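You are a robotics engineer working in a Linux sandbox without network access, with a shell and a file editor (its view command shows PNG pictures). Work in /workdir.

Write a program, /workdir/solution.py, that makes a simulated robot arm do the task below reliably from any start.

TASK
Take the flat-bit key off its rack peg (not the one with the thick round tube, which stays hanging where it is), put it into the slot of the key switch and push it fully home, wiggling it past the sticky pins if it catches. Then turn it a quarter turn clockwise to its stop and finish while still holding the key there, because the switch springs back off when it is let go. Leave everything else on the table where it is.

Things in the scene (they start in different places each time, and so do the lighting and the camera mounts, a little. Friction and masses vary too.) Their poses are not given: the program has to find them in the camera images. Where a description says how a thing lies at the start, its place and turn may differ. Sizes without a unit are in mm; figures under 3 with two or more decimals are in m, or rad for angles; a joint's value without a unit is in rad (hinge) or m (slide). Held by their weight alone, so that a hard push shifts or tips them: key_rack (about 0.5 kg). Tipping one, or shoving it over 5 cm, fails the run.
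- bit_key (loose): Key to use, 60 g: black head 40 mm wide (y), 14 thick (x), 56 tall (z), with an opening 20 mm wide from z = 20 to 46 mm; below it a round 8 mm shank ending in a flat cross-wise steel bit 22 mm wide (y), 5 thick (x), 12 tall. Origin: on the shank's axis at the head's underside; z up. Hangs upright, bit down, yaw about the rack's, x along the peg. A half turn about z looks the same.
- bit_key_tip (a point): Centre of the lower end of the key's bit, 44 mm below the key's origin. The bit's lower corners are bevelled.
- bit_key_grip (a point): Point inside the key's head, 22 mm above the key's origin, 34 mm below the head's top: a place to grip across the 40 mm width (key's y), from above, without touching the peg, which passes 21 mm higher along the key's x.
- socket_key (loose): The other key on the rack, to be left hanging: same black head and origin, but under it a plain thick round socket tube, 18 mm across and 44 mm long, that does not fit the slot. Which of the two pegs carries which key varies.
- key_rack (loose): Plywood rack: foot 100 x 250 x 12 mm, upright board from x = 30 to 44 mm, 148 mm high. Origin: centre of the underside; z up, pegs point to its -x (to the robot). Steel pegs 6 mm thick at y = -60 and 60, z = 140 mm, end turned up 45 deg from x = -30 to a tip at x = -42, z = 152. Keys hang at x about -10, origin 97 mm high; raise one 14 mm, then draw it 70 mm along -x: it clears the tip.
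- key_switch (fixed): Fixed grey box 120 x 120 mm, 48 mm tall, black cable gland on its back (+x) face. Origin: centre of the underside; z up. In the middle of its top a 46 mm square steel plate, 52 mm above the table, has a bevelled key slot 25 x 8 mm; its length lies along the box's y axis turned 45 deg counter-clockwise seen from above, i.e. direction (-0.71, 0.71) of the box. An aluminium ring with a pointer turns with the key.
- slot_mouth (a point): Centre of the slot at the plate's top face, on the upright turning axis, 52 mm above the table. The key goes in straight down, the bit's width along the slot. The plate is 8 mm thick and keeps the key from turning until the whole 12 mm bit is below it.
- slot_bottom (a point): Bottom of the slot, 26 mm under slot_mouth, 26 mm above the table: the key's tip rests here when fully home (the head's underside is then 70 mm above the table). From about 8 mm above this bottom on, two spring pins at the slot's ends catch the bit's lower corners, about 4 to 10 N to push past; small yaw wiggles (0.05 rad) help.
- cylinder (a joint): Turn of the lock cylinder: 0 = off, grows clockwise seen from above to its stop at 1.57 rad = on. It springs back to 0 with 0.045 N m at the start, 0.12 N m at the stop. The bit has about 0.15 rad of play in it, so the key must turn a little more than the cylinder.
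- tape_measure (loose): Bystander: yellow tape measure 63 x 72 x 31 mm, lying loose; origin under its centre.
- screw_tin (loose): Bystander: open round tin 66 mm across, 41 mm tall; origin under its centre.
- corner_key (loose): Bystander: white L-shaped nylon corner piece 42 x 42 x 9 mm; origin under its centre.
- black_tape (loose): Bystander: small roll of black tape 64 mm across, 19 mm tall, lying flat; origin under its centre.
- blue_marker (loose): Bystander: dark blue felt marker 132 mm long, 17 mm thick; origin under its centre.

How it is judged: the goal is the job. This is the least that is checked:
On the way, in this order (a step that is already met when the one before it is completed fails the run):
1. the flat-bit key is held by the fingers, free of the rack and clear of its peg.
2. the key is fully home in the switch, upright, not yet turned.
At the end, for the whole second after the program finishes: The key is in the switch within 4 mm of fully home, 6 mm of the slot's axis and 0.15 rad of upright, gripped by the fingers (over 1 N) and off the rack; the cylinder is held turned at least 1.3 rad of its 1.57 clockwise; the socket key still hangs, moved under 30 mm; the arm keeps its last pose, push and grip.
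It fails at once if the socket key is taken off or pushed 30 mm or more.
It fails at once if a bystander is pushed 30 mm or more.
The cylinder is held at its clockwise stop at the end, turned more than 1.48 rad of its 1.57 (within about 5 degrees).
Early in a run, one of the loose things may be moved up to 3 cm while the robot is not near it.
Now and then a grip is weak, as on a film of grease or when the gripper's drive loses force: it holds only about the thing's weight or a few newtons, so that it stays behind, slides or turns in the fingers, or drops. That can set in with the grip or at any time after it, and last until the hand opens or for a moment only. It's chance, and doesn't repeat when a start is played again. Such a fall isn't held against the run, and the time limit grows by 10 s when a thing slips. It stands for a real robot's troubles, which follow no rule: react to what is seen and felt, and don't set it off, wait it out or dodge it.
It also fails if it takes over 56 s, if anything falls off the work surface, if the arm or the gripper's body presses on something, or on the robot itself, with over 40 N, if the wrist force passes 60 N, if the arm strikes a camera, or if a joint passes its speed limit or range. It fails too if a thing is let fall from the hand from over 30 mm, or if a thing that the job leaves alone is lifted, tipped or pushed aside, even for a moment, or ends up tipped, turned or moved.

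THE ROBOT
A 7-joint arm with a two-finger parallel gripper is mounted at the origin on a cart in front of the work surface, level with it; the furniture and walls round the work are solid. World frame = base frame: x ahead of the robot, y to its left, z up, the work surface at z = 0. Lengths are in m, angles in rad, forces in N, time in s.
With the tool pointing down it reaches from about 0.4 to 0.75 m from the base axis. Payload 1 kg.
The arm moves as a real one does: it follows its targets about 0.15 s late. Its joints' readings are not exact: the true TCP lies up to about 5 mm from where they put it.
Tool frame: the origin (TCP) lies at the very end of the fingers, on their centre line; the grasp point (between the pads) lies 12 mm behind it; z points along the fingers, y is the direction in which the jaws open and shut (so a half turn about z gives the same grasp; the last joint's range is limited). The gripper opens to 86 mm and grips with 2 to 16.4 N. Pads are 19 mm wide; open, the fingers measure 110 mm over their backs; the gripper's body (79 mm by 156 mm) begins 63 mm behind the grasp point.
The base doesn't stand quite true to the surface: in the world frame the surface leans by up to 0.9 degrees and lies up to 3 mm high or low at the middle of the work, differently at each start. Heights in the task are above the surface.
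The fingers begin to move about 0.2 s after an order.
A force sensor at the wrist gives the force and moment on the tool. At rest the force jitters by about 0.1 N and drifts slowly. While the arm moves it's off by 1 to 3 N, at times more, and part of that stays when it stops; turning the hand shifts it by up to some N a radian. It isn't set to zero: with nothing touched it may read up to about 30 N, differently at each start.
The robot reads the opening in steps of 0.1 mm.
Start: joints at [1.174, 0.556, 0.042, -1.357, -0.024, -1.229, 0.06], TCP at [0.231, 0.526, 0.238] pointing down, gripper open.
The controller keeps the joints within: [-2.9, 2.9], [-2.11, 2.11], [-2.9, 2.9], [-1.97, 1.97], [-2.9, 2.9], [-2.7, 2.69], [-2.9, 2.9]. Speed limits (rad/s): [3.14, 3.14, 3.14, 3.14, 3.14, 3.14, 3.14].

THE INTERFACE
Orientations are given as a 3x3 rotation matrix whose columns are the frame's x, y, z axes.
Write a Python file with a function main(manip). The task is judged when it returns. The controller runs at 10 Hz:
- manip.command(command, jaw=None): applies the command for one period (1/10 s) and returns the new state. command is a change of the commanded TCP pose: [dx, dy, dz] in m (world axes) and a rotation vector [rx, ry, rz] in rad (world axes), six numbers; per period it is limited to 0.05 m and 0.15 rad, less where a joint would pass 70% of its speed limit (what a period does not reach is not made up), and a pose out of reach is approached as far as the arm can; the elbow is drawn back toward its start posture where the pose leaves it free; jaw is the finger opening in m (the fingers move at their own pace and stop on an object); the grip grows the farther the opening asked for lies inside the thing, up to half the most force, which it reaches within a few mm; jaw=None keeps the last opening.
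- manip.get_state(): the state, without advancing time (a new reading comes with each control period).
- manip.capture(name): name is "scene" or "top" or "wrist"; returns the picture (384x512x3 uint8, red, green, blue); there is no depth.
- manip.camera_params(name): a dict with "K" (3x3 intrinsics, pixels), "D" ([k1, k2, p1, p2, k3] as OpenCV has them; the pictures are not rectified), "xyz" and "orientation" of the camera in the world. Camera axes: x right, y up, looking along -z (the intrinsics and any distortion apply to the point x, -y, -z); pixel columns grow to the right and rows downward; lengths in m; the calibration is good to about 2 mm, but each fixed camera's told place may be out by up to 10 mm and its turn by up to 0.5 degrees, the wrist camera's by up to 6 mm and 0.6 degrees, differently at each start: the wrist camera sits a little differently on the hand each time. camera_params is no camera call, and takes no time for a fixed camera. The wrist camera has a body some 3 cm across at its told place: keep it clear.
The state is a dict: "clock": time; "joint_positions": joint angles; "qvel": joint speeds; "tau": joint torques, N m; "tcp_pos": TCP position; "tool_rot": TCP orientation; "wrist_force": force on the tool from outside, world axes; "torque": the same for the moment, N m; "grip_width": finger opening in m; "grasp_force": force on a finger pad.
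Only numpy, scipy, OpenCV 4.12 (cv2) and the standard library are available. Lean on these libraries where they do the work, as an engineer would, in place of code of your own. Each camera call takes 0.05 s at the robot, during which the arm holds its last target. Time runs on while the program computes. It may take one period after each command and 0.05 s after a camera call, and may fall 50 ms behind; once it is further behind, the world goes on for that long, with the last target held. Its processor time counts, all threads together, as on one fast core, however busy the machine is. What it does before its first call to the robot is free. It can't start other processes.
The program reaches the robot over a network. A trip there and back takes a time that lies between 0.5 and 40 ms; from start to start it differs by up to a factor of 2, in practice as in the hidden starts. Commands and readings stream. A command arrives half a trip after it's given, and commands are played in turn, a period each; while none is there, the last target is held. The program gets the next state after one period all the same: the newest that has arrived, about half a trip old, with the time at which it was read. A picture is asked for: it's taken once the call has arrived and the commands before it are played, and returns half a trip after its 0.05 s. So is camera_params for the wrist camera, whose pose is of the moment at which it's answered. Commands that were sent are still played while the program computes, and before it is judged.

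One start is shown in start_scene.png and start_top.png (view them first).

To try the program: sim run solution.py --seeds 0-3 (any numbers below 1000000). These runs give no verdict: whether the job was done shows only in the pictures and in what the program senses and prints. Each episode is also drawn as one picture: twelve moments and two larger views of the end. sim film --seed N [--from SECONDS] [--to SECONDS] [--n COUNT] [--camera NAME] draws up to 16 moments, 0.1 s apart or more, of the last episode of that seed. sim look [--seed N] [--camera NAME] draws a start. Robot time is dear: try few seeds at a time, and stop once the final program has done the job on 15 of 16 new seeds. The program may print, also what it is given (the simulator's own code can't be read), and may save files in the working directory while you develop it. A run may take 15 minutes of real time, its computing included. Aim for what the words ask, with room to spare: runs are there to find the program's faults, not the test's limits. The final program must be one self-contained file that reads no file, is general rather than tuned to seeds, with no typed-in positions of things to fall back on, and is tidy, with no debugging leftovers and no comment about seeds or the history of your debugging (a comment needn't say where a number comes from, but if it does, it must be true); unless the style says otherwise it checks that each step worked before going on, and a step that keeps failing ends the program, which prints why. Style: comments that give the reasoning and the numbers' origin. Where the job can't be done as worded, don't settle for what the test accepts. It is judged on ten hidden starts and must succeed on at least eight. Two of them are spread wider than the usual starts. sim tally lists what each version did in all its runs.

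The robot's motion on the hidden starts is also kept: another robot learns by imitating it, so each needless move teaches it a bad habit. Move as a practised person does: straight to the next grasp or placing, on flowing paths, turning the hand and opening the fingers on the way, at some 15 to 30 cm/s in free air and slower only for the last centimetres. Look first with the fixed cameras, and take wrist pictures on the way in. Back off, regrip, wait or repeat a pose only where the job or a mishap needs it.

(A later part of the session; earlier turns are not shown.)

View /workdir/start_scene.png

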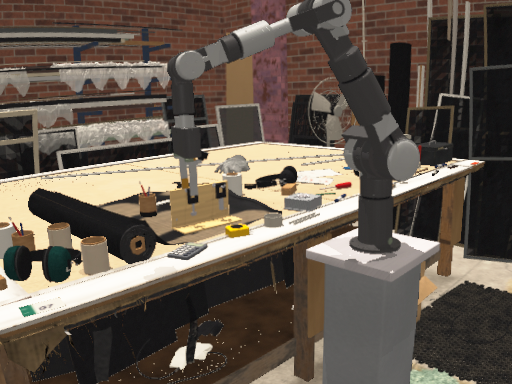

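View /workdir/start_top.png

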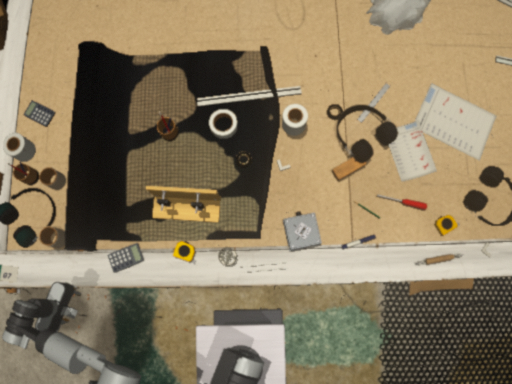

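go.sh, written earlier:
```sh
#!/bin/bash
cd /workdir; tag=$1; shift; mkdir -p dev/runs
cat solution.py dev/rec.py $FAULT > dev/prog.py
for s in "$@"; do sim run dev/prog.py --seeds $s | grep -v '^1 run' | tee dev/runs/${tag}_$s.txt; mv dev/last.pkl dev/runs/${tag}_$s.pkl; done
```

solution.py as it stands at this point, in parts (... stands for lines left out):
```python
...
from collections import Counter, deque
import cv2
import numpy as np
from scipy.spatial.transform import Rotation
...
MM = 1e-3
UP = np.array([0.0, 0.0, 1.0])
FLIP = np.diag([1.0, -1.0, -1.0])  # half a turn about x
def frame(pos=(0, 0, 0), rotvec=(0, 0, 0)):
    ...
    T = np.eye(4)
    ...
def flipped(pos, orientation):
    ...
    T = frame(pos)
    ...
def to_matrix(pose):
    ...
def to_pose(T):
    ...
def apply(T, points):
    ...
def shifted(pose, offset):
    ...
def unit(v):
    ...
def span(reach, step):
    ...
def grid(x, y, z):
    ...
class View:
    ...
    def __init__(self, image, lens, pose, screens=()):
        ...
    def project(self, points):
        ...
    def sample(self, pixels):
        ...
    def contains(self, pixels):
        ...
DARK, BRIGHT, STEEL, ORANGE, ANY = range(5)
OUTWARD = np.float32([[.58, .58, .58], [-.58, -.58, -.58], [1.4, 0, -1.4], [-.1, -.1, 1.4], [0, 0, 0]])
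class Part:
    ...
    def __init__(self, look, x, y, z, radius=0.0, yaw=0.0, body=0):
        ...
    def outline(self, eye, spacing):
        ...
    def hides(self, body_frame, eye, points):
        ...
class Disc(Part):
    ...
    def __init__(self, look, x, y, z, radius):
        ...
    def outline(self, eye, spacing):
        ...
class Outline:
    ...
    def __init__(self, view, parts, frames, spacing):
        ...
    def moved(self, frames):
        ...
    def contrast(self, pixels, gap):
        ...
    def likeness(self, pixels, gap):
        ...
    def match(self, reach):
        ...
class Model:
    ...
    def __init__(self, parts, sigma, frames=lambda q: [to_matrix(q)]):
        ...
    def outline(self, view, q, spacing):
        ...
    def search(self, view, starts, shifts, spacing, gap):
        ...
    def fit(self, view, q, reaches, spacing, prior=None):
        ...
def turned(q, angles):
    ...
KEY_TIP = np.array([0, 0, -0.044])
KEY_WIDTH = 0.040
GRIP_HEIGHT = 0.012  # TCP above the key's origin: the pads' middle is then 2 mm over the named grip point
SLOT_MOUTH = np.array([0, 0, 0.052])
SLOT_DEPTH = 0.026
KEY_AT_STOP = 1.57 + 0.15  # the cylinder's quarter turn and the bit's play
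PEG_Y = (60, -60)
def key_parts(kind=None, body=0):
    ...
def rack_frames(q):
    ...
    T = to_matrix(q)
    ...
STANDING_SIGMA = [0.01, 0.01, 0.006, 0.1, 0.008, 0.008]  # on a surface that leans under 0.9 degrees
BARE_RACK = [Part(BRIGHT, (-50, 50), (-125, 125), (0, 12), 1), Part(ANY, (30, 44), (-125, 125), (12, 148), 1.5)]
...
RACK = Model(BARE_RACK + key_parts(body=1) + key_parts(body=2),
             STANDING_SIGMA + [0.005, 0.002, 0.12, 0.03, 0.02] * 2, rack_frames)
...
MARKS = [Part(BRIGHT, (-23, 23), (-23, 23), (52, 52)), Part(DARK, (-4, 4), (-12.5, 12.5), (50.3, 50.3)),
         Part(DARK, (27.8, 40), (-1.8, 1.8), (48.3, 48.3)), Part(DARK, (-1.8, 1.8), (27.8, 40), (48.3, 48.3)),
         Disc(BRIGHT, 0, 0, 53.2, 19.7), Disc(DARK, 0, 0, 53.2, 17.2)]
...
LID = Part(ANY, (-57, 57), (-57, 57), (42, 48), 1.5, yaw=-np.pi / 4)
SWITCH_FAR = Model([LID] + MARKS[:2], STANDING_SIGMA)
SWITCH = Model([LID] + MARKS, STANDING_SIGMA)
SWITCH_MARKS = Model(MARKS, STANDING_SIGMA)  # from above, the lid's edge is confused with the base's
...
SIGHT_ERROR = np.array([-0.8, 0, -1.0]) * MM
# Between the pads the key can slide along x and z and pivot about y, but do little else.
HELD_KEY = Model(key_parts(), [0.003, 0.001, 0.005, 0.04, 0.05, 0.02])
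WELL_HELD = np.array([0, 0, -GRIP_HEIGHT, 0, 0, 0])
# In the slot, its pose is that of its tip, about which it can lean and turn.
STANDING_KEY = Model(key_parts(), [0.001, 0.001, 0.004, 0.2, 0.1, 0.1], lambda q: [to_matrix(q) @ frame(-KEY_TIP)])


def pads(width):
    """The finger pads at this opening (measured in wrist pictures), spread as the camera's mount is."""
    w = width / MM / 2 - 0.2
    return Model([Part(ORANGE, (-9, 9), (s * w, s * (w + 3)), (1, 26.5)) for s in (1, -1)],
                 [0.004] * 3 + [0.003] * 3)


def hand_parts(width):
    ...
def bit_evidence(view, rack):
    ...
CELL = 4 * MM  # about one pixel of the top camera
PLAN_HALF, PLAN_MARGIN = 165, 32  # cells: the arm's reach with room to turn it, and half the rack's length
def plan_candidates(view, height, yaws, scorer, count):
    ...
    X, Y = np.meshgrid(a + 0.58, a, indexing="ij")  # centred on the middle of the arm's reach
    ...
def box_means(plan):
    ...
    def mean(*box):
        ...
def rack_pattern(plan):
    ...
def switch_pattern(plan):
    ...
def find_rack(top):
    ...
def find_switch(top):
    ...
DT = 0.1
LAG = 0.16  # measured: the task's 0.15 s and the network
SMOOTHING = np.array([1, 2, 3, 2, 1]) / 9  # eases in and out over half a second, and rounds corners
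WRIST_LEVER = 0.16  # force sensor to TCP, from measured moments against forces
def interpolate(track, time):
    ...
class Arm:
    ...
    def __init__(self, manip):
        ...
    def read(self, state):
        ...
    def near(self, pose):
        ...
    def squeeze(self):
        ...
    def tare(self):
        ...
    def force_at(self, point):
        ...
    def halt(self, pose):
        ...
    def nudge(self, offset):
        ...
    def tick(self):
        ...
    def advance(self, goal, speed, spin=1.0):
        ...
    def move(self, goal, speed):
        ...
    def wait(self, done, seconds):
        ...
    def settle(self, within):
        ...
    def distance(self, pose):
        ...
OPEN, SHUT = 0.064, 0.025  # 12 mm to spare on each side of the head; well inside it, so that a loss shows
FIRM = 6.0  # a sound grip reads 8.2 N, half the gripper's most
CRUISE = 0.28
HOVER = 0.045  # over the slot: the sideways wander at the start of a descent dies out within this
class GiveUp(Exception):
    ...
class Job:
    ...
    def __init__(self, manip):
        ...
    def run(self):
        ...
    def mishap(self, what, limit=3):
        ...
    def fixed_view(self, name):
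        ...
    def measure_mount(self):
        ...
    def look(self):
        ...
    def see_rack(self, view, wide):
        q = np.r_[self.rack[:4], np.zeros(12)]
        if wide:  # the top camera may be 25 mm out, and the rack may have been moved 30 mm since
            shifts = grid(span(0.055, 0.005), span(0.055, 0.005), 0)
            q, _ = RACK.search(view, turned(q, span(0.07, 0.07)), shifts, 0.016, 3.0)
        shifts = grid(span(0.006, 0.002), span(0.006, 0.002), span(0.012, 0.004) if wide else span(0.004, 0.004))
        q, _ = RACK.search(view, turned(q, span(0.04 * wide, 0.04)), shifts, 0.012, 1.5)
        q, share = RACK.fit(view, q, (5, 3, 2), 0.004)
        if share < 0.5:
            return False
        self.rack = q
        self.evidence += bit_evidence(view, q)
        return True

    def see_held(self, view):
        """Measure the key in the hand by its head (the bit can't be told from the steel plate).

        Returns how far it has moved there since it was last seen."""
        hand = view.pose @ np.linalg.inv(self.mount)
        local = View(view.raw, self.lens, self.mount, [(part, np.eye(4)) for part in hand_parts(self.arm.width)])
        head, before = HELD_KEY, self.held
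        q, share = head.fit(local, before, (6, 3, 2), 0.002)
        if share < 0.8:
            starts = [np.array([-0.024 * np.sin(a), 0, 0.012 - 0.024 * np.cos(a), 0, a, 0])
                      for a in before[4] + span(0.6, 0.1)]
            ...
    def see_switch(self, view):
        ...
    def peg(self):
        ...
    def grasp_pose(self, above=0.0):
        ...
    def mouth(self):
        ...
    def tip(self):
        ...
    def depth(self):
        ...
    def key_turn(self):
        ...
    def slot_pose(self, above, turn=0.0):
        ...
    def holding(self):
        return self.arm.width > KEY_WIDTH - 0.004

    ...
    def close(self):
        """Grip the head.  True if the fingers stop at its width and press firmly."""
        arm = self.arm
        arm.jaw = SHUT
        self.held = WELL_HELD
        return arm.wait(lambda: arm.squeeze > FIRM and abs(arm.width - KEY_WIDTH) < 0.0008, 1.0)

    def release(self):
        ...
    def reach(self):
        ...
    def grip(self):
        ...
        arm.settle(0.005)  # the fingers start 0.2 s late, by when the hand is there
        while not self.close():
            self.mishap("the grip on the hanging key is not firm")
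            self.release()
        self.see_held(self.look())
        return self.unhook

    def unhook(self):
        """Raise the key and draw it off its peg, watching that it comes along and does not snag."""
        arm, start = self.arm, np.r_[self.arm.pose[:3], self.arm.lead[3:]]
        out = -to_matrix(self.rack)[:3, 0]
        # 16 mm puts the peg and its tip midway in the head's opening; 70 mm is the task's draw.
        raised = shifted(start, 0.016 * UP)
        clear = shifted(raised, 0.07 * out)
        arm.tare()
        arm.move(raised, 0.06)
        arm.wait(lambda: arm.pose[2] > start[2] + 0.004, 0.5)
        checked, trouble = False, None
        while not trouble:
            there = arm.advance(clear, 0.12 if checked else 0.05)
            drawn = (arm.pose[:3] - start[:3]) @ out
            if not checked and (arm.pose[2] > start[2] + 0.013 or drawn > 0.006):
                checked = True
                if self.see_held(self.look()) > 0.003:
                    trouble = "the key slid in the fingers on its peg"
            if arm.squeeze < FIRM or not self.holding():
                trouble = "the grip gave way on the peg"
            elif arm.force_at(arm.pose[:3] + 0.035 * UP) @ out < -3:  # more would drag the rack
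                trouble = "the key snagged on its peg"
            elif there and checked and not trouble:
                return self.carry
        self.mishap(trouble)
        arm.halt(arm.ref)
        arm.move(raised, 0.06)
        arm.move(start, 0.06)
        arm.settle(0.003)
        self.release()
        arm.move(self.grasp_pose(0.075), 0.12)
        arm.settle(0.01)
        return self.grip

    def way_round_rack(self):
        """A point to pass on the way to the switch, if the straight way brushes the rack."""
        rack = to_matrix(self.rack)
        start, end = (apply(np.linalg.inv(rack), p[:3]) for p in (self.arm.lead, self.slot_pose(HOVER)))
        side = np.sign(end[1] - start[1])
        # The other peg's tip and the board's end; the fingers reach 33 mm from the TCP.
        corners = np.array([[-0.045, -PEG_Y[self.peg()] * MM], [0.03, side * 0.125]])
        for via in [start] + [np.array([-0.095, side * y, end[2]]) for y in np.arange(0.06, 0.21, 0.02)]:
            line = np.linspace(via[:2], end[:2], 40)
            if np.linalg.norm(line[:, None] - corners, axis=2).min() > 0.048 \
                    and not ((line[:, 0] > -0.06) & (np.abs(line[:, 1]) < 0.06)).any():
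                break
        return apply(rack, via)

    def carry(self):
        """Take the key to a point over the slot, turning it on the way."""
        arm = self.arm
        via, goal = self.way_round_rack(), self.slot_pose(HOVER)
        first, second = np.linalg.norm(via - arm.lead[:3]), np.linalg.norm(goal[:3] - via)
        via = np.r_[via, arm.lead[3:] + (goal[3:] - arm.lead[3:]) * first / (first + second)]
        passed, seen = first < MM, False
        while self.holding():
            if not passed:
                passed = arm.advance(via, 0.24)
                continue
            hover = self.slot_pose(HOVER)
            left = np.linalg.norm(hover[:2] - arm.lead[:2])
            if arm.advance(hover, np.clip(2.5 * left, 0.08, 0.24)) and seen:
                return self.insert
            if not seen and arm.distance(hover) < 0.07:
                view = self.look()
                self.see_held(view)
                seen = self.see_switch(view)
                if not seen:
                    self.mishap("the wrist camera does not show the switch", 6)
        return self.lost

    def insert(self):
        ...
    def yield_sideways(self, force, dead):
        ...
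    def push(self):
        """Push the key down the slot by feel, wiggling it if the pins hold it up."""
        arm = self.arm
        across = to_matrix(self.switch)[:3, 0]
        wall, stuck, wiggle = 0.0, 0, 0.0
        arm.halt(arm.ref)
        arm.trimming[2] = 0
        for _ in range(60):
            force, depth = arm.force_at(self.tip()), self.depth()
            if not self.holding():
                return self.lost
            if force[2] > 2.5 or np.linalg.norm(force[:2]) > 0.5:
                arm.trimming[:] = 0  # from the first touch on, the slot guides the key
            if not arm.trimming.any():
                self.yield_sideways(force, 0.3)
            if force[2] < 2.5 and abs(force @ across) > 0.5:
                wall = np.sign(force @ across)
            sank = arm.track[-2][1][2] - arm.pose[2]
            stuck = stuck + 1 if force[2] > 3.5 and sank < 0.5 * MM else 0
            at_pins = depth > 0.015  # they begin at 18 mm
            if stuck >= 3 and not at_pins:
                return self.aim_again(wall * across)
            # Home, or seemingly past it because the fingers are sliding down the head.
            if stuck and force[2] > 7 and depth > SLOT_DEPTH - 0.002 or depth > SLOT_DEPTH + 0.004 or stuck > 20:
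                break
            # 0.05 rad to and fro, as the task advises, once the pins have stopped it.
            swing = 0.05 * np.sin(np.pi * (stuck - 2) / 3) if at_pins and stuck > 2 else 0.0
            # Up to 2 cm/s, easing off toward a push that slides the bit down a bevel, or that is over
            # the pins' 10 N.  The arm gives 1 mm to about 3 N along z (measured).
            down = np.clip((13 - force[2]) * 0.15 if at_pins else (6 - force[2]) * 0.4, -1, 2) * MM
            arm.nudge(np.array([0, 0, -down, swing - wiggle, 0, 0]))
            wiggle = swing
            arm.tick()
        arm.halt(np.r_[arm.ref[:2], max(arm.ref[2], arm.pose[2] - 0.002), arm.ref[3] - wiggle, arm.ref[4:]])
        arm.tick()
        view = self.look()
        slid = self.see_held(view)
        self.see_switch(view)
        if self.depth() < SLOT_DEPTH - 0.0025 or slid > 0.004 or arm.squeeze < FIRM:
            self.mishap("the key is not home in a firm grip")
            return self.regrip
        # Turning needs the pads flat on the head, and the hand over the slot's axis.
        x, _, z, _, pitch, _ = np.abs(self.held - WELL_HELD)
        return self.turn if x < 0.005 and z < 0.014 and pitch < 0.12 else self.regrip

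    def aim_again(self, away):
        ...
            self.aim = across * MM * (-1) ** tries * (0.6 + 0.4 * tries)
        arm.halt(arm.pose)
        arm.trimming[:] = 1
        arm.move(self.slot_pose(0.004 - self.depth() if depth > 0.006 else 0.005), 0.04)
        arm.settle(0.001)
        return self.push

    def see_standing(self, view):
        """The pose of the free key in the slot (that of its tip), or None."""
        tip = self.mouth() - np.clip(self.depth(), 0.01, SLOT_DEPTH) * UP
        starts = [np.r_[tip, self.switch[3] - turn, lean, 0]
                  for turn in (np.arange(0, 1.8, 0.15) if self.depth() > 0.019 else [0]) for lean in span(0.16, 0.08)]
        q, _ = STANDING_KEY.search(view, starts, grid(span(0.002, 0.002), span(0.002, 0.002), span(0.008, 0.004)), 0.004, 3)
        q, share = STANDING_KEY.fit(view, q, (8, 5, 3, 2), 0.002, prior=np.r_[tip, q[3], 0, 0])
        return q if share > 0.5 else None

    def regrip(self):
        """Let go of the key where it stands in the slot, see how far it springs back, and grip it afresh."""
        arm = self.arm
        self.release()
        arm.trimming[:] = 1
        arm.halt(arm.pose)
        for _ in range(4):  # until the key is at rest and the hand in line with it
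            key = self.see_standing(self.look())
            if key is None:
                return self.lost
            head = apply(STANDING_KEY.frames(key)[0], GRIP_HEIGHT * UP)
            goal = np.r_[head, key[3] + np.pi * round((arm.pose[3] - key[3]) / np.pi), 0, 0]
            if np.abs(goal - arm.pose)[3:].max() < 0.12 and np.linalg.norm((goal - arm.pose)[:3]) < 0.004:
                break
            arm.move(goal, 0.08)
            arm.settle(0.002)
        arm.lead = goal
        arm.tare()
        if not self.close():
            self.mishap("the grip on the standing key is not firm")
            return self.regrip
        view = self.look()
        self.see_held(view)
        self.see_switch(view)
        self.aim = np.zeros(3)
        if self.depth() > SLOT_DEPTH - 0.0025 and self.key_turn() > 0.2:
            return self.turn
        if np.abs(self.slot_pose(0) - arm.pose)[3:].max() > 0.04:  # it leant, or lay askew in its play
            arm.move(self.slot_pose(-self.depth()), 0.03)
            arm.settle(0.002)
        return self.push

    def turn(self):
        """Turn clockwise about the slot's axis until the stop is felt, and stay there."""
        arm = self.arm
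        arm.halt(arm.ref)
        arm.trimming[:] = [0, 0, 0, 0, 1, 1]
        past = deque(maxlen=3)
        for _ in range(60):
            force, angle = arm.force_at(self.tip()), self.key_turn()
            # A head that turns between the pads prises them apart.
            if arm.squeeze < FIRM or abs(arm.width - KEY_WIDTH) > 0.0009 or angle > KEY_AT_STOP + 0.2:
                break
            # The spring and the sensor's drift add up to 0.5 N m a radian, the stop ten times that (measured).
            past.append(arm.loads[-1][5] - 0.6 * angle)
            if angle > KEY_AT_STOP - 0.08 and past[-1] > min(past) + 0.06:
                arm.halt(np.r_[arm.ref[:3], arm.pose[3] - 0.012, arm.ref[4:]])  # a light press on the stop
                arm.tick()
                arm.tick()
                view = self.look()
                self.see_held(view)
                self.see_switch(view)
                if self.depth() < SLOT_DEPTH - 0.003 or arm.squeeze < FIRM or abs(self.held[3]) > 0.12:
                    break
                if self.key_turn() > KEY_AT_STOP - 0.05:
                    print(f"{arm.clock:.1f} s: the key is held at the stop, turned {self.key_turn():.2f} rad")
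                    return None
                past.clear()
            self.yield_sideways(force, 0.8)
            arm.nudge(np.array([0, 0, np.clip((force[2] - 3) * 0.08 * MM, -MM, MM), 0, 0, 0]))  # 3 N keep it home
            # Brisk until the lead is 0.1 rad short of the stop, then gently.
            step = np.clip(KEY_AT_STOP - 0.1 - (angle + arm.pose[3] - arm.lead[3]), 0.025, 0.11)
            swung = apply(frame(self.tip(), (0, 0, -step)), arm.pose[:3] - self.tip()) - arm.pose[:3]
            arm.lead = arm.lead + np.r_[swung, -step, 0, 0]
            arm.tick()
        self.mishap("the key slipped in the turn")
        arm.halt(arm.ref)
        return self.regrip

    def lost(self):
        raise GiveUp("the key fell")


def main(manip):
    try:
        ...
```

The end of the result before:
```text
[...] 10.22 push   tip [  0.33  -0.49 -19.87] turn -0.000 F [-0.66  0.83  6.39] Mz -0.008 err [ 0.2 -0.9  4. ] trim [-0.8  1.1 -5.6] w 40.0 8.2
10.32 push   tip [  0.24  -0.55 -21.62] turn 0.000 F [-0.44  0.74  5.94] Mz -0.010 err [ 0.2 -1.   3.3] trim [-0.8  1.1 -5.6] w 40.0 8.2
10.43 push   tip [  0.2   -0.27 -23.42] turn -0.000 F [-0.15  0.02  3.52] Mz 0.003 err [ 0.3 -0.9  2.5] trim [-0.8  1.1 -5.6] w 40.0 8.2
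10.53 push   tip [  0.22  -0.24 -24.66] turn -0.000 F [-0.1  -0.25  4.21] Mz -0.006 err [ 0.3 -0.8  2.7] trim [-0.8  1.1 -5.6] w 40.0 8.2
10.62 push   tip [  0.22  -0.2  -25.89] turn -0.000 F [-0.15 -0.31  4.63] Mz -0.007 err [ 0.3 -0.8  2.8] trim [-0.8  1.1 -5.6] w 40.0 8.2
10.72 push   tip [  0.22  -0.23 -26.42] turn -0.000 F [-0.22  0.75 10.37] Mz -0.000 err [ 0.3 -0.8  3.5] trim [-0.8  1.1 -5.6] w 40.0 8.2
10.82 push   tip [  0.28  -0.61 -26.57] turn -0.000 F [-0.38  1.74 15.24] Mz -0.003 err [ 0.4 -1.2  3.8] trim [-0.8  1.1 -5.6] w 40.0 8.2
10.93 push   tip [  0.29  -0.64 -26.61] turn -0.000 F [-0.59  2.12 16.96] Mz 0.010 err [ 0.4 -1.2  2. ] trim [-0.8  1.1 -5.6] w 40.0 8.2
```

```bash
cd /workdir; python3 - <<'E'
s=open('solution.py').read()
def rep(a,b):
    global s
    assert s.count(a)==1,(a,s.count(a)); s=s.replace(a,b)
def between(a,b,new):
    global s
    i=s.index(a); j=s.index(b,i); s=s[:i]+new+s[j:]
rep("""

def pads(width):""","""# Lying flat, its pose is that of the head's middle, with x toward the bit.  It may lie on wood, cloth or
# paint, so any edge will do for the steel; the table shows brighter through the head's opening.
LYING_KEY = Model([Part(DARK, (-28, 28), (-20, 20), (-7, 7), 3), Part(BRIGHT, (-18, 8), (-9, 9), (7.1, 7.1)),
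                   Part(ANY, (24, 62), (-4, 4), (-4, 4), 4), Part(ANY, (60, 72), (-11, 11), (-2.5, 2.5), 0.3)],
                  [0.01, 0.01, 0.01, 0.2, 0.1, 0.1])


def pads(width):""")
rep("""        self.rack = q
        self.evidence += bit_evidence(view, q)
        return True
""","""        self.rack = q
        self.evidence += bit_evidence(view, q)
        return True

    def find_on_peg(self, view):
        \"\"\"After a slip the bit key may hang anywhere along its peg.  True if it hangs there at all.\"\"\"
        key, along = 6 + 5 * self.peg(), to_matrix(self.rack)[:3, 0]
        q = to_pose(rack_frames(self.rack)[1 + self.peg()])
        found, score = HELD_KEY.search(view, turned(q, span(0.3, 0.15)), span(0.03, 0.002)[:, None, None] * along, 0.003, 2)
        if score < 0.45:
            return False
        self.rack[key] += along @ (found - q)[:3]
        self.rack[key + 2] += found[3] - q[3]
        return self.see_rack(view, wide=False)
""")
rep("""        q = np.r_[self.rack[:4], np.zeros(12)]
        if wide:  # the top camera may be 25 mm out, and the rack may have been moved 30 mm since
""","""        q = np.r_[self.rack[:4], 0, 0, self.rack[6:]]
        if wide:  # the top camera may be 25 mm out, and the rack may have been moved 30 mm since
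""")
between("    def unhook(self)","    def way_round_rack",'''    def unhook(self):
        """Raise the key and draw it off its peg, watching that it comes along and does not snag."""
        arm, gripped = self.arm, self.held
        start, out = np.r_[arm.pose[:3], arm.lead[3:]], -to_matrix(self.rack)[:3, 0]
        # The opening's top clears the peg's tip from 12 mm up and its bottom meets the peg at 20 mm.
        raised = shifted(start, 0.015 * UP)
        clear = shifted(raised, (0.08 + (start[:3] - self.rack[:3]) @ -out) * out)  # 70 mm from its usual place
        arm.tare()
        arm.move(raised, 0.06)
        arm.wait(lambda: arm.pose[2] > start[2] + 0.004, 0.5)
        checked = False
        while True:
            there = arm.advance(clear, 0.12 if checked else 0.05)
            drawn = (arm.pose[:3] - start[:3]) @ out
            if not checked and (arm.pose[2] > start[2] + 0.012 or drawn > 0.006):
                checked = True
                if self.see_held(self.look()) > 0.003:
                    self.mishap("the key slid in the fingers on its peg")
                    break
            if arm.squeeze < FIRM or not self.holding():
                self.mishap("the grip gave way on the peg")
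                break
            if arm.force_at(arm.pose[:3] + 0.035 * UP) @ out < -2.5:  # much more would drag the 5 N rack
                self.mishap("the key snagged on its peg")
                break
            if there and checked:
                return self.carry

        # Hang it back, higher by what it has sunk in the fingers if it has to pass the tip again.
        arm.halt(arm.ref)
        if self.holding():
            self.see_held(self.look())
            sunk = gripped[2] - self.held[2]
            if (arm.ref[:3] - start[:3]) @ out > 0.025:
                arm.move(np.r_[arm.lead[:2], raised[2] + sunk, arm.lead[3:]], 0.06)
            arm.move(np.r_[start[:2], arm.lead[2], start[3:]], 0.06)
            arm.move(shifted(start, min(sunk, 0.015) * UP), 0.06)
            arm.settle(0.003)
        self.release()
        arm.move(np.r_[arm.lead[:2], self.grasp_pose(0.06)[2], arm.lead[3:]], 0.15)
        arm.move(self.grasp_pose(0.07), 0.15)
        arm.settle(0.006)
        return self.grip if self.find_on_peg(self.look()) else self.lost

''')
rep("""            down = np.clip((13 - force[2]) * 0.15 if at_pins else (6 - force[2]) * 0.4, -1, 2) * MM
""","""            down = np.clip((13 - force[2]) * 0.15 if at_pins else (6 - force[2]) * 0.4, -1, 2) * MM
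            # The keyway under the plate leaves only about 0.7 mm (measured): give the arm time to centre.
            if 0.003 < depth < 0.01 and abs(across @ (self.tip() - self.mouth() - self.aim)) > 0.6 * MM:
                down = min(down, 0.8 * MM)
""")
rep("add up to 0.5 N m a radian, the stop ten times that (measured)","add up to 0.8 N m a radian, the stop about 5 (measured)")
between("    def lost(self)","def main",'''    # ---- a fallen key

    def lost(self):
        """Rise, and look down at where the key left the hand."""
        arm = self.arm
        self.mishap("the key is out of the hand", 2)
        spot = arm.track[-4][1][:3] * [1, 1, 0]  # the fingers take some 0.3 s to close on nothing
        arm.jaw, arm.trimming[:] = OPEN, 1
        arm.halt(arm.ref)
        arm.move(np.r_[arm.lead[:2], 0.19, arm.lead[3], 0, 0], 0.2)
        arm.move(np.r_[spot - apply(frame(rotvec=arm.lead[3] * UP), (0.06, 0, -0.2)), arm.lead[3:]], 0.2)
        arm.settle(0.004)
        view = self.look()
        if np.linalg.norm((spot - self.mouth())[:2]) < 0.02 and self.see_standing(view, 0.018) is not None:
            arm.move(np.r_[self.mouth()[:2], arm.lead[2], self.switch[3], 0, 0], 0.2)
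            return self.regrip
        if np.linalg.norm((spot - self.grasp_pose()[:3])[:2]) < 0.07 and self.find_on_peg(view):
            return self.reach
        self.lying = self.see_lying(view, spot)
        if self.lying is None:
            raise GiveUp("the fallen key is not to be seen lying flat")
        return self.pick_up

    def see_lying(self, view, spot):
        """The pose of the key lying on the table within 14 cm of a spot, or None."""
        table = (self.rack[2] + self.switch[2]) / 2
        starts = turned(np.r_[spot[:2], table + 0.007, 0, 0, 0], np.arange(0, 2 * np.pi, 0.16))
        q, score = LYING_KEY.search(view, starts, grid(span(0.14, 0.005), span(0.14, 0.005), 0), 0.008, 3)
        q, share = LYING_KEY.fit(view, q, (6, 4, 2, 2), 0.002)
        return q if share > 0.5 else None

    def room_for_hand(self, pose):
        """Whether the open hand and its camera can come straight down to this pose past rack and switch."""
        boxes = [((-0.012, 0.012), 0.046, 0.0), ((-0.015, 0.015), 0.06, 0.03), ((-0.04, 0.04), 0.08, 0.07)]
        hand = [grid(np.linspace(*x, 7), np.linspace(-y, y, 13), z)[:, 0] for x, y, z in boxes]
        hand = apply(to_matrix(pose), np.vstack(hand + [self.mount[:3, 3] + grid(*[[-0.02, 0.02]] * 2, -0.02)[:, 0]]))
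        rack, box = to_matrix(self.rack), to_matrix(self.switch) @ frame(rotvec=(0, 0, -np.pi / 4))
        # Centre, half sizes and height of the foot, the board, each peg with its key, and the switch.
        blocks = [(rack, (0, 0), (50, 125), 12), (rack, (37, 0), (7, 125), 148), (box, (0, 0), (60, 60), 54)]
        blocks += [(rack, (-8, y), (38, 20), 155) for y in PEG_Y]
        for T, centre, half, height in blocks:
            p = apply(np.linalg.inv(T), hand) / MM
            if ((np.abs(p[:, :2] - centre) < np.add(half, 4)).all(1) & (p[:, 2] < height - 1)).any():
                return False
        return True

    def pick_up(self):
        """Grip the lying head across its width with the fingertips, and lift it."""
        arm, key = self.arm, self.lying
        bearing = np.arctan2(key[1], key[0])
        # The last joint turns 2.9 rad each way from the arm's bearing.  The pads go over the solid
        # part of the head, and up to 12 mm nearer its top if that makes room.
        yaws = sorted((y for y in key[3] + np.pi * np.arange(-4, 3) if abs(y - bearing) < 2.5), key=lambda y: abs(y - bearing))
        poses = [np.r_[apply(to_matrix(key), (x, 0, -0.005)), yaw, 0, 0] for x in (0, -0.012, 0.012) for yaw in yaws]
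        goal = next((pose for pose in poses if self.room_for_hand(pose)), None)
        if goal is None:
            raise GiveUp("the fallen key lies too near the rack or the switch to be gripped")
        arm.move(np.r_[goal[:2], arm.lead[2], goal[3:]], 0.2)
        arm.move(shifted(goal, 0.07 * UP), 0.2)
        arm.settle(0.005)
        closer, share = LYING_KEY.fit(self.look(), key, (10, 6, 3, 2), 0.002)
        if share > 0.5:
            goal, key = goal + np.r_[(closer - key)[:4], 0, 0], closer
        arm.move(shifted(goal, 0.012 * UP), 0.1)
        arm.settle(0.003)
        arm.tare()
        # The head is only 14 mm thick, so the table is found by touch.
        while arm.force_at(arm.pose[:3])[2] < 3 and arm.pose[2] > goal[2] - 0.008:
            arm.nudge(np.r_[-1.5 * MM * UP, 0, 0, 0])
            arm.tick()
        arm.halt(np.r_[goal[:2], arm.pose[2] + 0.002, goal[3:]])
        firm = self.close()
        self.held = np.linalg.inv(arm.hand) @ to_matrix(key)
        if not firm:
            self.release()
            return self.lost
        return self.stand_up

    def stand_up(self):
        """Swing the flat key upright between the pads, by setting its tip against the side of the
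        fixed switch box and carrying the hand round that point.  About 2 N at the tip pivot it."""
        arm, lying = self.arm, self.held
        pivot = 0.006 * UP  # the middle of what the fingertips cover of the head
        tip = apply(lying, (0.072, 0, 0)) - pivot
        way, length = np.sign(tip[0]), np.linalg.norm(tip)
        box = to_matrix(self.switch) @ frame(rotvec=(0, 0, -np.pi / 4))
        side = np.sign(apply(np.linalg.inv(box), self.rack[:3])[1])  # use the side away from the rack
        inward, yaw = side * box[:3, 1], self.switch[3] - np.pi / 4 + side * way * np.pi / 2
        # 12 mm under the box's top edge.  The bit is 2.5 mm thick from its middle; 1.5 mm of that press.
        spot = apply(box, (0, -side * 0.061, 0.036))

        def on_arc(slope, back=0.0):
            # From 0.7 rad down, where a push on the wall no longer jams, the hand untilts as the key rises.
            tilt = way * 0.7 * (np.pi / 2 - slope) / (np.pi / 2 - 0.7)
            pads_at = spot - (length * np.cos(slope) + back) * inward + length * np.sin(slope) * UP
            return np.r_[pads_at - apply(to_matrix([0, 0, 0, yaw, tilt, 0]), pivot), yaw, tilt, 0]

        start = on_arc(0.7, 0.012)
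        by_rack = np.linalg.norm((arm.pose[:3] - self.rack[:3])[:2]) < 0.25
        arm.move(np.r_[arm.lead[:2], 0.19 if by_rack else 0.13, arm.lead[3:]], 0.15)
        for goal, speed in [(np.r_[start[:2], 0.13, start[3:]], 0.2), (start, 0.1), (on_arc(0.7), 0.04)]:
            while not arm.advance(goal, speed):
                if not self.holding():
                    return self.lost
        arm.trimming[:] = 0
        for slope in np.linspace(0.7, np.pi / 2, 18):
            arm.advance(on_arc(slope), 0.1)
        arm.settle(0.003)
        arm.trimming[:] = 1
        arm.move(shifted(on_arc(np.pi / 2, 0.008), 0.06 * UP), 0.1)
        self.held = np.r_[pivot + length * -UP - KEY_TIP, 0, 0, 0]
        self.see_held(self.look())
        if not self.holding() or abs(self.held[4]) > 0.5:
            raise GiveUp("the fallen key did not swing upright")
        self.switch_seen, self.aim = False, np.zeros(3)
        return self.carry


''')
between("    def see_standing(self","    def regrip",'''    def see_standing(self, view, depth):
        """The pose of the free key (that of its tip) standing about this deep in the slot, or None."""
        tip = self.mouth() - np.clip(depth, 0.012, SLOT_DEPTH) * UP
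        turns = np.arange(0, 1.8, 0.15) if depth > 0.02 else [0]  # the plate locks it until the bit is through
        starts = [np.r_[tip, self.switch[3] - turn, lean, 0] for turn in turns for lean in span(0.16, 0.08)]
        shifts = grid(span(0.002, 0.002), span(0.002, 0.002), span(0.008, 0.004))
        q, _ = STANDING_KEY.search(view, starts, shifts, 0.004, 3)
        q, share = STANDING_KEY.fit(view, q, (8, 5, 3, 2), 0.002, prior=np.r_[tip, q[3], 0, 0])
        return q if share > 0.6 else None

''')
rep("""        arm = self.arm
        self.release()
        arm.trimming[:] = 1
        arm.halt(arm.pose)
""","""        arm, depth = self.arm, self.depth() if self.holding() else 0.021
        self.release()
        arm.trimming[:] = 1
        arm.halt(arm.pose)
""")
rep("key = self.see_standing(self.look())","key = self.see_standing(self.look(), depth)")
rep("""            arm.move(np.r_[self.mouth()[:2], arm.lead[2], self.switch[3], 0, 0], 0.2)
            return self.regrip""","""            arm.move(np.r_[self.mouth() + 0.11 * UP, self.switch[3], 0, 0], 0.2)
            arm.settle(0.005)
            return self.regrip""")
rep("""        return self.arm.width > KEY_WIDTH - 0.004""","""        return abs(self.arm.width - KEY_WIDTH) < 0.004""")
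open('solution.py','w').write(s)
E
cat >> dev/rec.py <<'E'
_wrap('see_lying',lambda s,r,t:print('   %.2f lying'%s.arm.clock,_SH[0],r,t))
_wrap('find_on_peg',lambda s,r,t:print('   %.2f on peg'%s.arm.clock,r,t))
_wrap('stand_up',step=True)
E
sed -i 's/h=j.held,/h=j.held if np.ndim(j.held)==1 else None,/' dev/rec.py
cat > dev/mkfault.sh <<'E'
# mkfault step ticks_after jaw duration_ticks hide
cat > dev/fault.py <<F
_FS=dict(n=0,on=False,done=False,k=0)
def _fault(s,jaw):
    f=_FS
    if _J[1]=='$1': f['n']+=1
    if not f['done'] and not f['on'] and f['n']>$2 and jaw is not None and jaw<.04: f['on']=True; print('   FAULT on')
    if f['on']:
        f['k']+=1
        if jaw>.045 or f['k']>$4: f['on']=False; f['done']=True; print('   FAULT off')
        else: return $3
    return jaw
_rd=Arm.read
def _read(s,st):
    if _FS['on'] and $5: st=dict(st,grasp_force=8.2)
    _rd(s,st)
Arm.read=_read
F
E
t(){ tag=$1; seed=$2; shift; shift; bash dev/mkfault.sh "$@"; FAULT=dev/fault.py dev/go.sh $tag $seed | grep -v 'drawn\|rack True'; }
t f1 15 carry 5 0.0398 999 1; t f2 16 turn 3 0.0399 999 1; t f3 17 unhook 0 0.0404 999 1; t f4 18 carry 12 0.042 4 0
```

```text
seed 15: ran (15.01 s, 0.2 s of it while the program computed)
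  peaks (forces smoothed over 0.04 s; joint_speed as a share of its limit): {'wrist_N': 13.9, 'joint_speed': 0.32}
  printed:
    top [ 0.56  0.11  0.   -0.27] [ 0.55 -0.13  0.    0.71] ev 0.55 0.28
    0.29 > reach
    2.57 > grip
       4.30 held 0.96 [ 0.81  0.06 -9.12  2.08 11.85  8.28] 0.0
    4.30 > unhook
       4.97 held 0.97 [ 0.79  0.08 -9.13 -0.55 12.1   8.84] 0.0
    5.47 > carry
       FAULT on
       7.23 held 1.0 [ 0.8   0.09 -9.04  1.22 13.4   8.73] 0.01
       7.23 switch False 0.54 [ 554.  -128.     0.   705.4] [ 8.28 52.77 47.35] 0.148 0.03
    7.2 s: the wrist camera does not show the switch
       7.40 held 0.99 [ 0.87  0.05 -8.95  3.23 12.74  7.83] 0.0
       7.40 switch True 0.8 [ 552.34 -137.79   -5.31  700.15] [14.6  45.52 53.  ] 0.096 0.03
    7.70 > insert
       8.57 held 1.0 [ 0.87  0.04 -9.03  1.34 12.31  7.3 ] 0.01
       8.57 switch True 0.9 [ 552.52 -137.43   -5.1   698.06] [-1.85 -1.37 24.29] 0.003 0.0
    9.27 > push
       11.13 held 1.0 [ 0.83  0.15 -8.95 -0.33 12.86 10.22] 0.01
       11.13 switch True 0.92 [ 552.79 -137.34   -5.19  696.86] [  0.1   -0.45 -25.65] 0.000 0.01
    11.13 > turn
       13.70 held 0.97 [ 0.65 -0.01 -8.86 16.92 22.78  7.98] 0.0
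       13.70 switch True 0.96 [ 553.48 -136.51   -4.91  697.59] [ -0.23   0.06 -25.63] 1.724 0.01
    13.7 s: the key is held at the stop, turned 1.72 rad
seed 16: ran (18.51 s, 0.19 s of it while the program computed)
  peaks (forces smoothed over 0.04 s; joint_speed as a share of its limit): {'wrist_N': 12.76, 'joint_speed': 0.42}
  printed:
    top [ 0.63  0.19  0.   -0.1 ] [ 0.55 -0.07  0.    0.91] ev -0.50 0.26
    0.28 > reach
    2.75 > grip
       4.38 held 0.91 [  0.38  -0.3  -10.97 -11.91   8.33 -11.09] 0.01
    4.38 > unhook
       5.14 held 0.91 [  0.76  -0.21 -25.7   -0.21  10.4   -3.7 ] 0.02
    5.1 s: the key slid in the fingers on its peg
       5.20 held 0.97 [  0.6   -0.2  -26.42   0.05  15.38  -3.3 ] 0.0
       6.76 on peg True 0.03
    6.76 > grip
       8.39 held 0.89 [  0.29  -0.52 -10.66  -6.54  11.86 -21.07] 0.01
    8.39 > unhook
       9.15 held 0.91 [  0.19  -0.72 -10.67   1.66  13.95 -25.59] 0.0
    9.75 > carry
       10.92 held 0.99 [  0.16  -0.52 -10.78  -5.54  10.95 -21.67] 0.0
       10.92 switch True 0.93 [548.04 -65.05   0.85 888.9 ] [31.27 27.44 37.95] 0.225 0.02
    11.12 > insert
       11.98 held 0.99 [  0.2   -0.52 -10.75  -4.99  11.09 -21.85] 0.01
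       11.98 switch True 0.88 [548.33 -65.3    0.81 889.01] [ 0.96 -3.78 24.75] 0.002 0.01
    12.68 > push
       14.64 held 1.0 [  0.09  -0.34 -10.6   -2.97  13.86 -14.56] 0.0
       14.64 switch True 0.92 [548.5  -65.13   0.7  890.06] [ -0.1   -0.37 -25.84] -0.001 0.01
    14.64 > turn
       FAULT on
       17.21 held 0.98 [  0.22  -0.41 -10.54  18.63  23.62 -12.21] 0.0
       17.21 switch True 0.97 [548.1  -64.81   0.72 889.78] [ -0.18   0.04 -25.48] 1.719 0.01
    17.2 s: the key is held at the stop, turned 1.72 rad
seed 17: ran (20.02 s, 0.17 s of it while the program computed)
  peaks (forces smoothed over 0.04 s; joint_speed as a share of its limit): {'wrist_N': 12.38, 'joint_speed': 0.39}
  printed:
    top [ 0.49  0.1   0.   -0.07] [ 0.62 -0.14  0.    0.83] ev 0.42 0.21
    0.25 > reach
    2.42 > grip
       4.06 held 0.96 [ -0.16  -0.04 -12.19   1.37  -0.37   1.76] 0.01
    4.06 > unhook
       FAULT on
       4.72 held 0.92 [  1.91   0.1  -24.43   2.15   2.97   1.92] 0.02
    4.7 s: the key slid in the fingers on its peg
       4.78 held 0.92 [  1.85   0.43 -25.96  -0.82   3.18  13.84] 0.0
       FAULT off
       6.35 on peg True 0.02
    6.35 > grip
       7.98 held 0.97 [  0.18  -0.34 -11.32   7.15   0.61 -11.19] 0.01
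    7.98 > unhook
       8.75 held 0.92 [  0.21  -0.42 -11.3    8.43   0.65 -13.11] 0.01
    9.35 > carry
       11.52 held 1.0 [  0.11  -0.3  -11.42   7.46   1.33 -10.59] 0.0
       11.52 switch True 0.96 [ 629.29 -149.     -1.55  818.49] [-14.89  60.8   47.49] 0.097 0.02
    11.92 > insert
       12.78 held 1.0 [  0.14  -0.27 -11.42   7.23   1.17 -10.22] 0.0
       12.78 switch True 0.95 [ 631.08 -148.89   -0.78  819.74] [-0.52  0.5  24.97] -0.000 0.01
    13.47 > push
       16.14 held 1.0 [  0.1   -0.2  -11.34   6.55   0.97  -7.25] 0.01
       16.14 switch True 0.93 [ 630.74 -148.58   -1.77  821.94] [  0.04  -0.36 -25.77] 0.004 0.0
    16.14 > turn
       18.71 held 1.0 [ -0.43  -0.16 -11.28  19.15  16.97  -2.53] 0.0
       18.71 switch True 0.99 [ 630.41 -148.34   -1.48  822.39] [  0.02  -0.06 -25.83] 1.727 0.01
    18.7 s: the key is held at the stop, turned 1.73 rad
seed 18: ran (10.22 s, 0.79 s of it while the program computed)
  peaks (forces smoothed over 0.04 s; joint_speed as a share of its limit): {'wrist_N': 3.93, 'joint_speed': 0.33}
  printed:
    top [ 0.54  0.25  0.   -0.26] [ 0.5  -0.18  0.    0.95] ev 0.70 0.2
    0.25 > reach
    2.17 > grip
       3.81 held 0.97 [  0.01  -0.03 -10.79   1.82  -7.74   1.08] 0.0
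    3.81 > unhook
       4.47 held 0.97 [  0.05  -0.02 -10.81   2.84  -8.65   1.18] 0.0
    5.08 > carry
       FAULT on
       FAULT off
    6.97 > lost
    7.0 s: the key is out of the hand
       8.23 lying 0.31 None 0.58
    Stopped: the fallen key is not to be seen lying flat.
```

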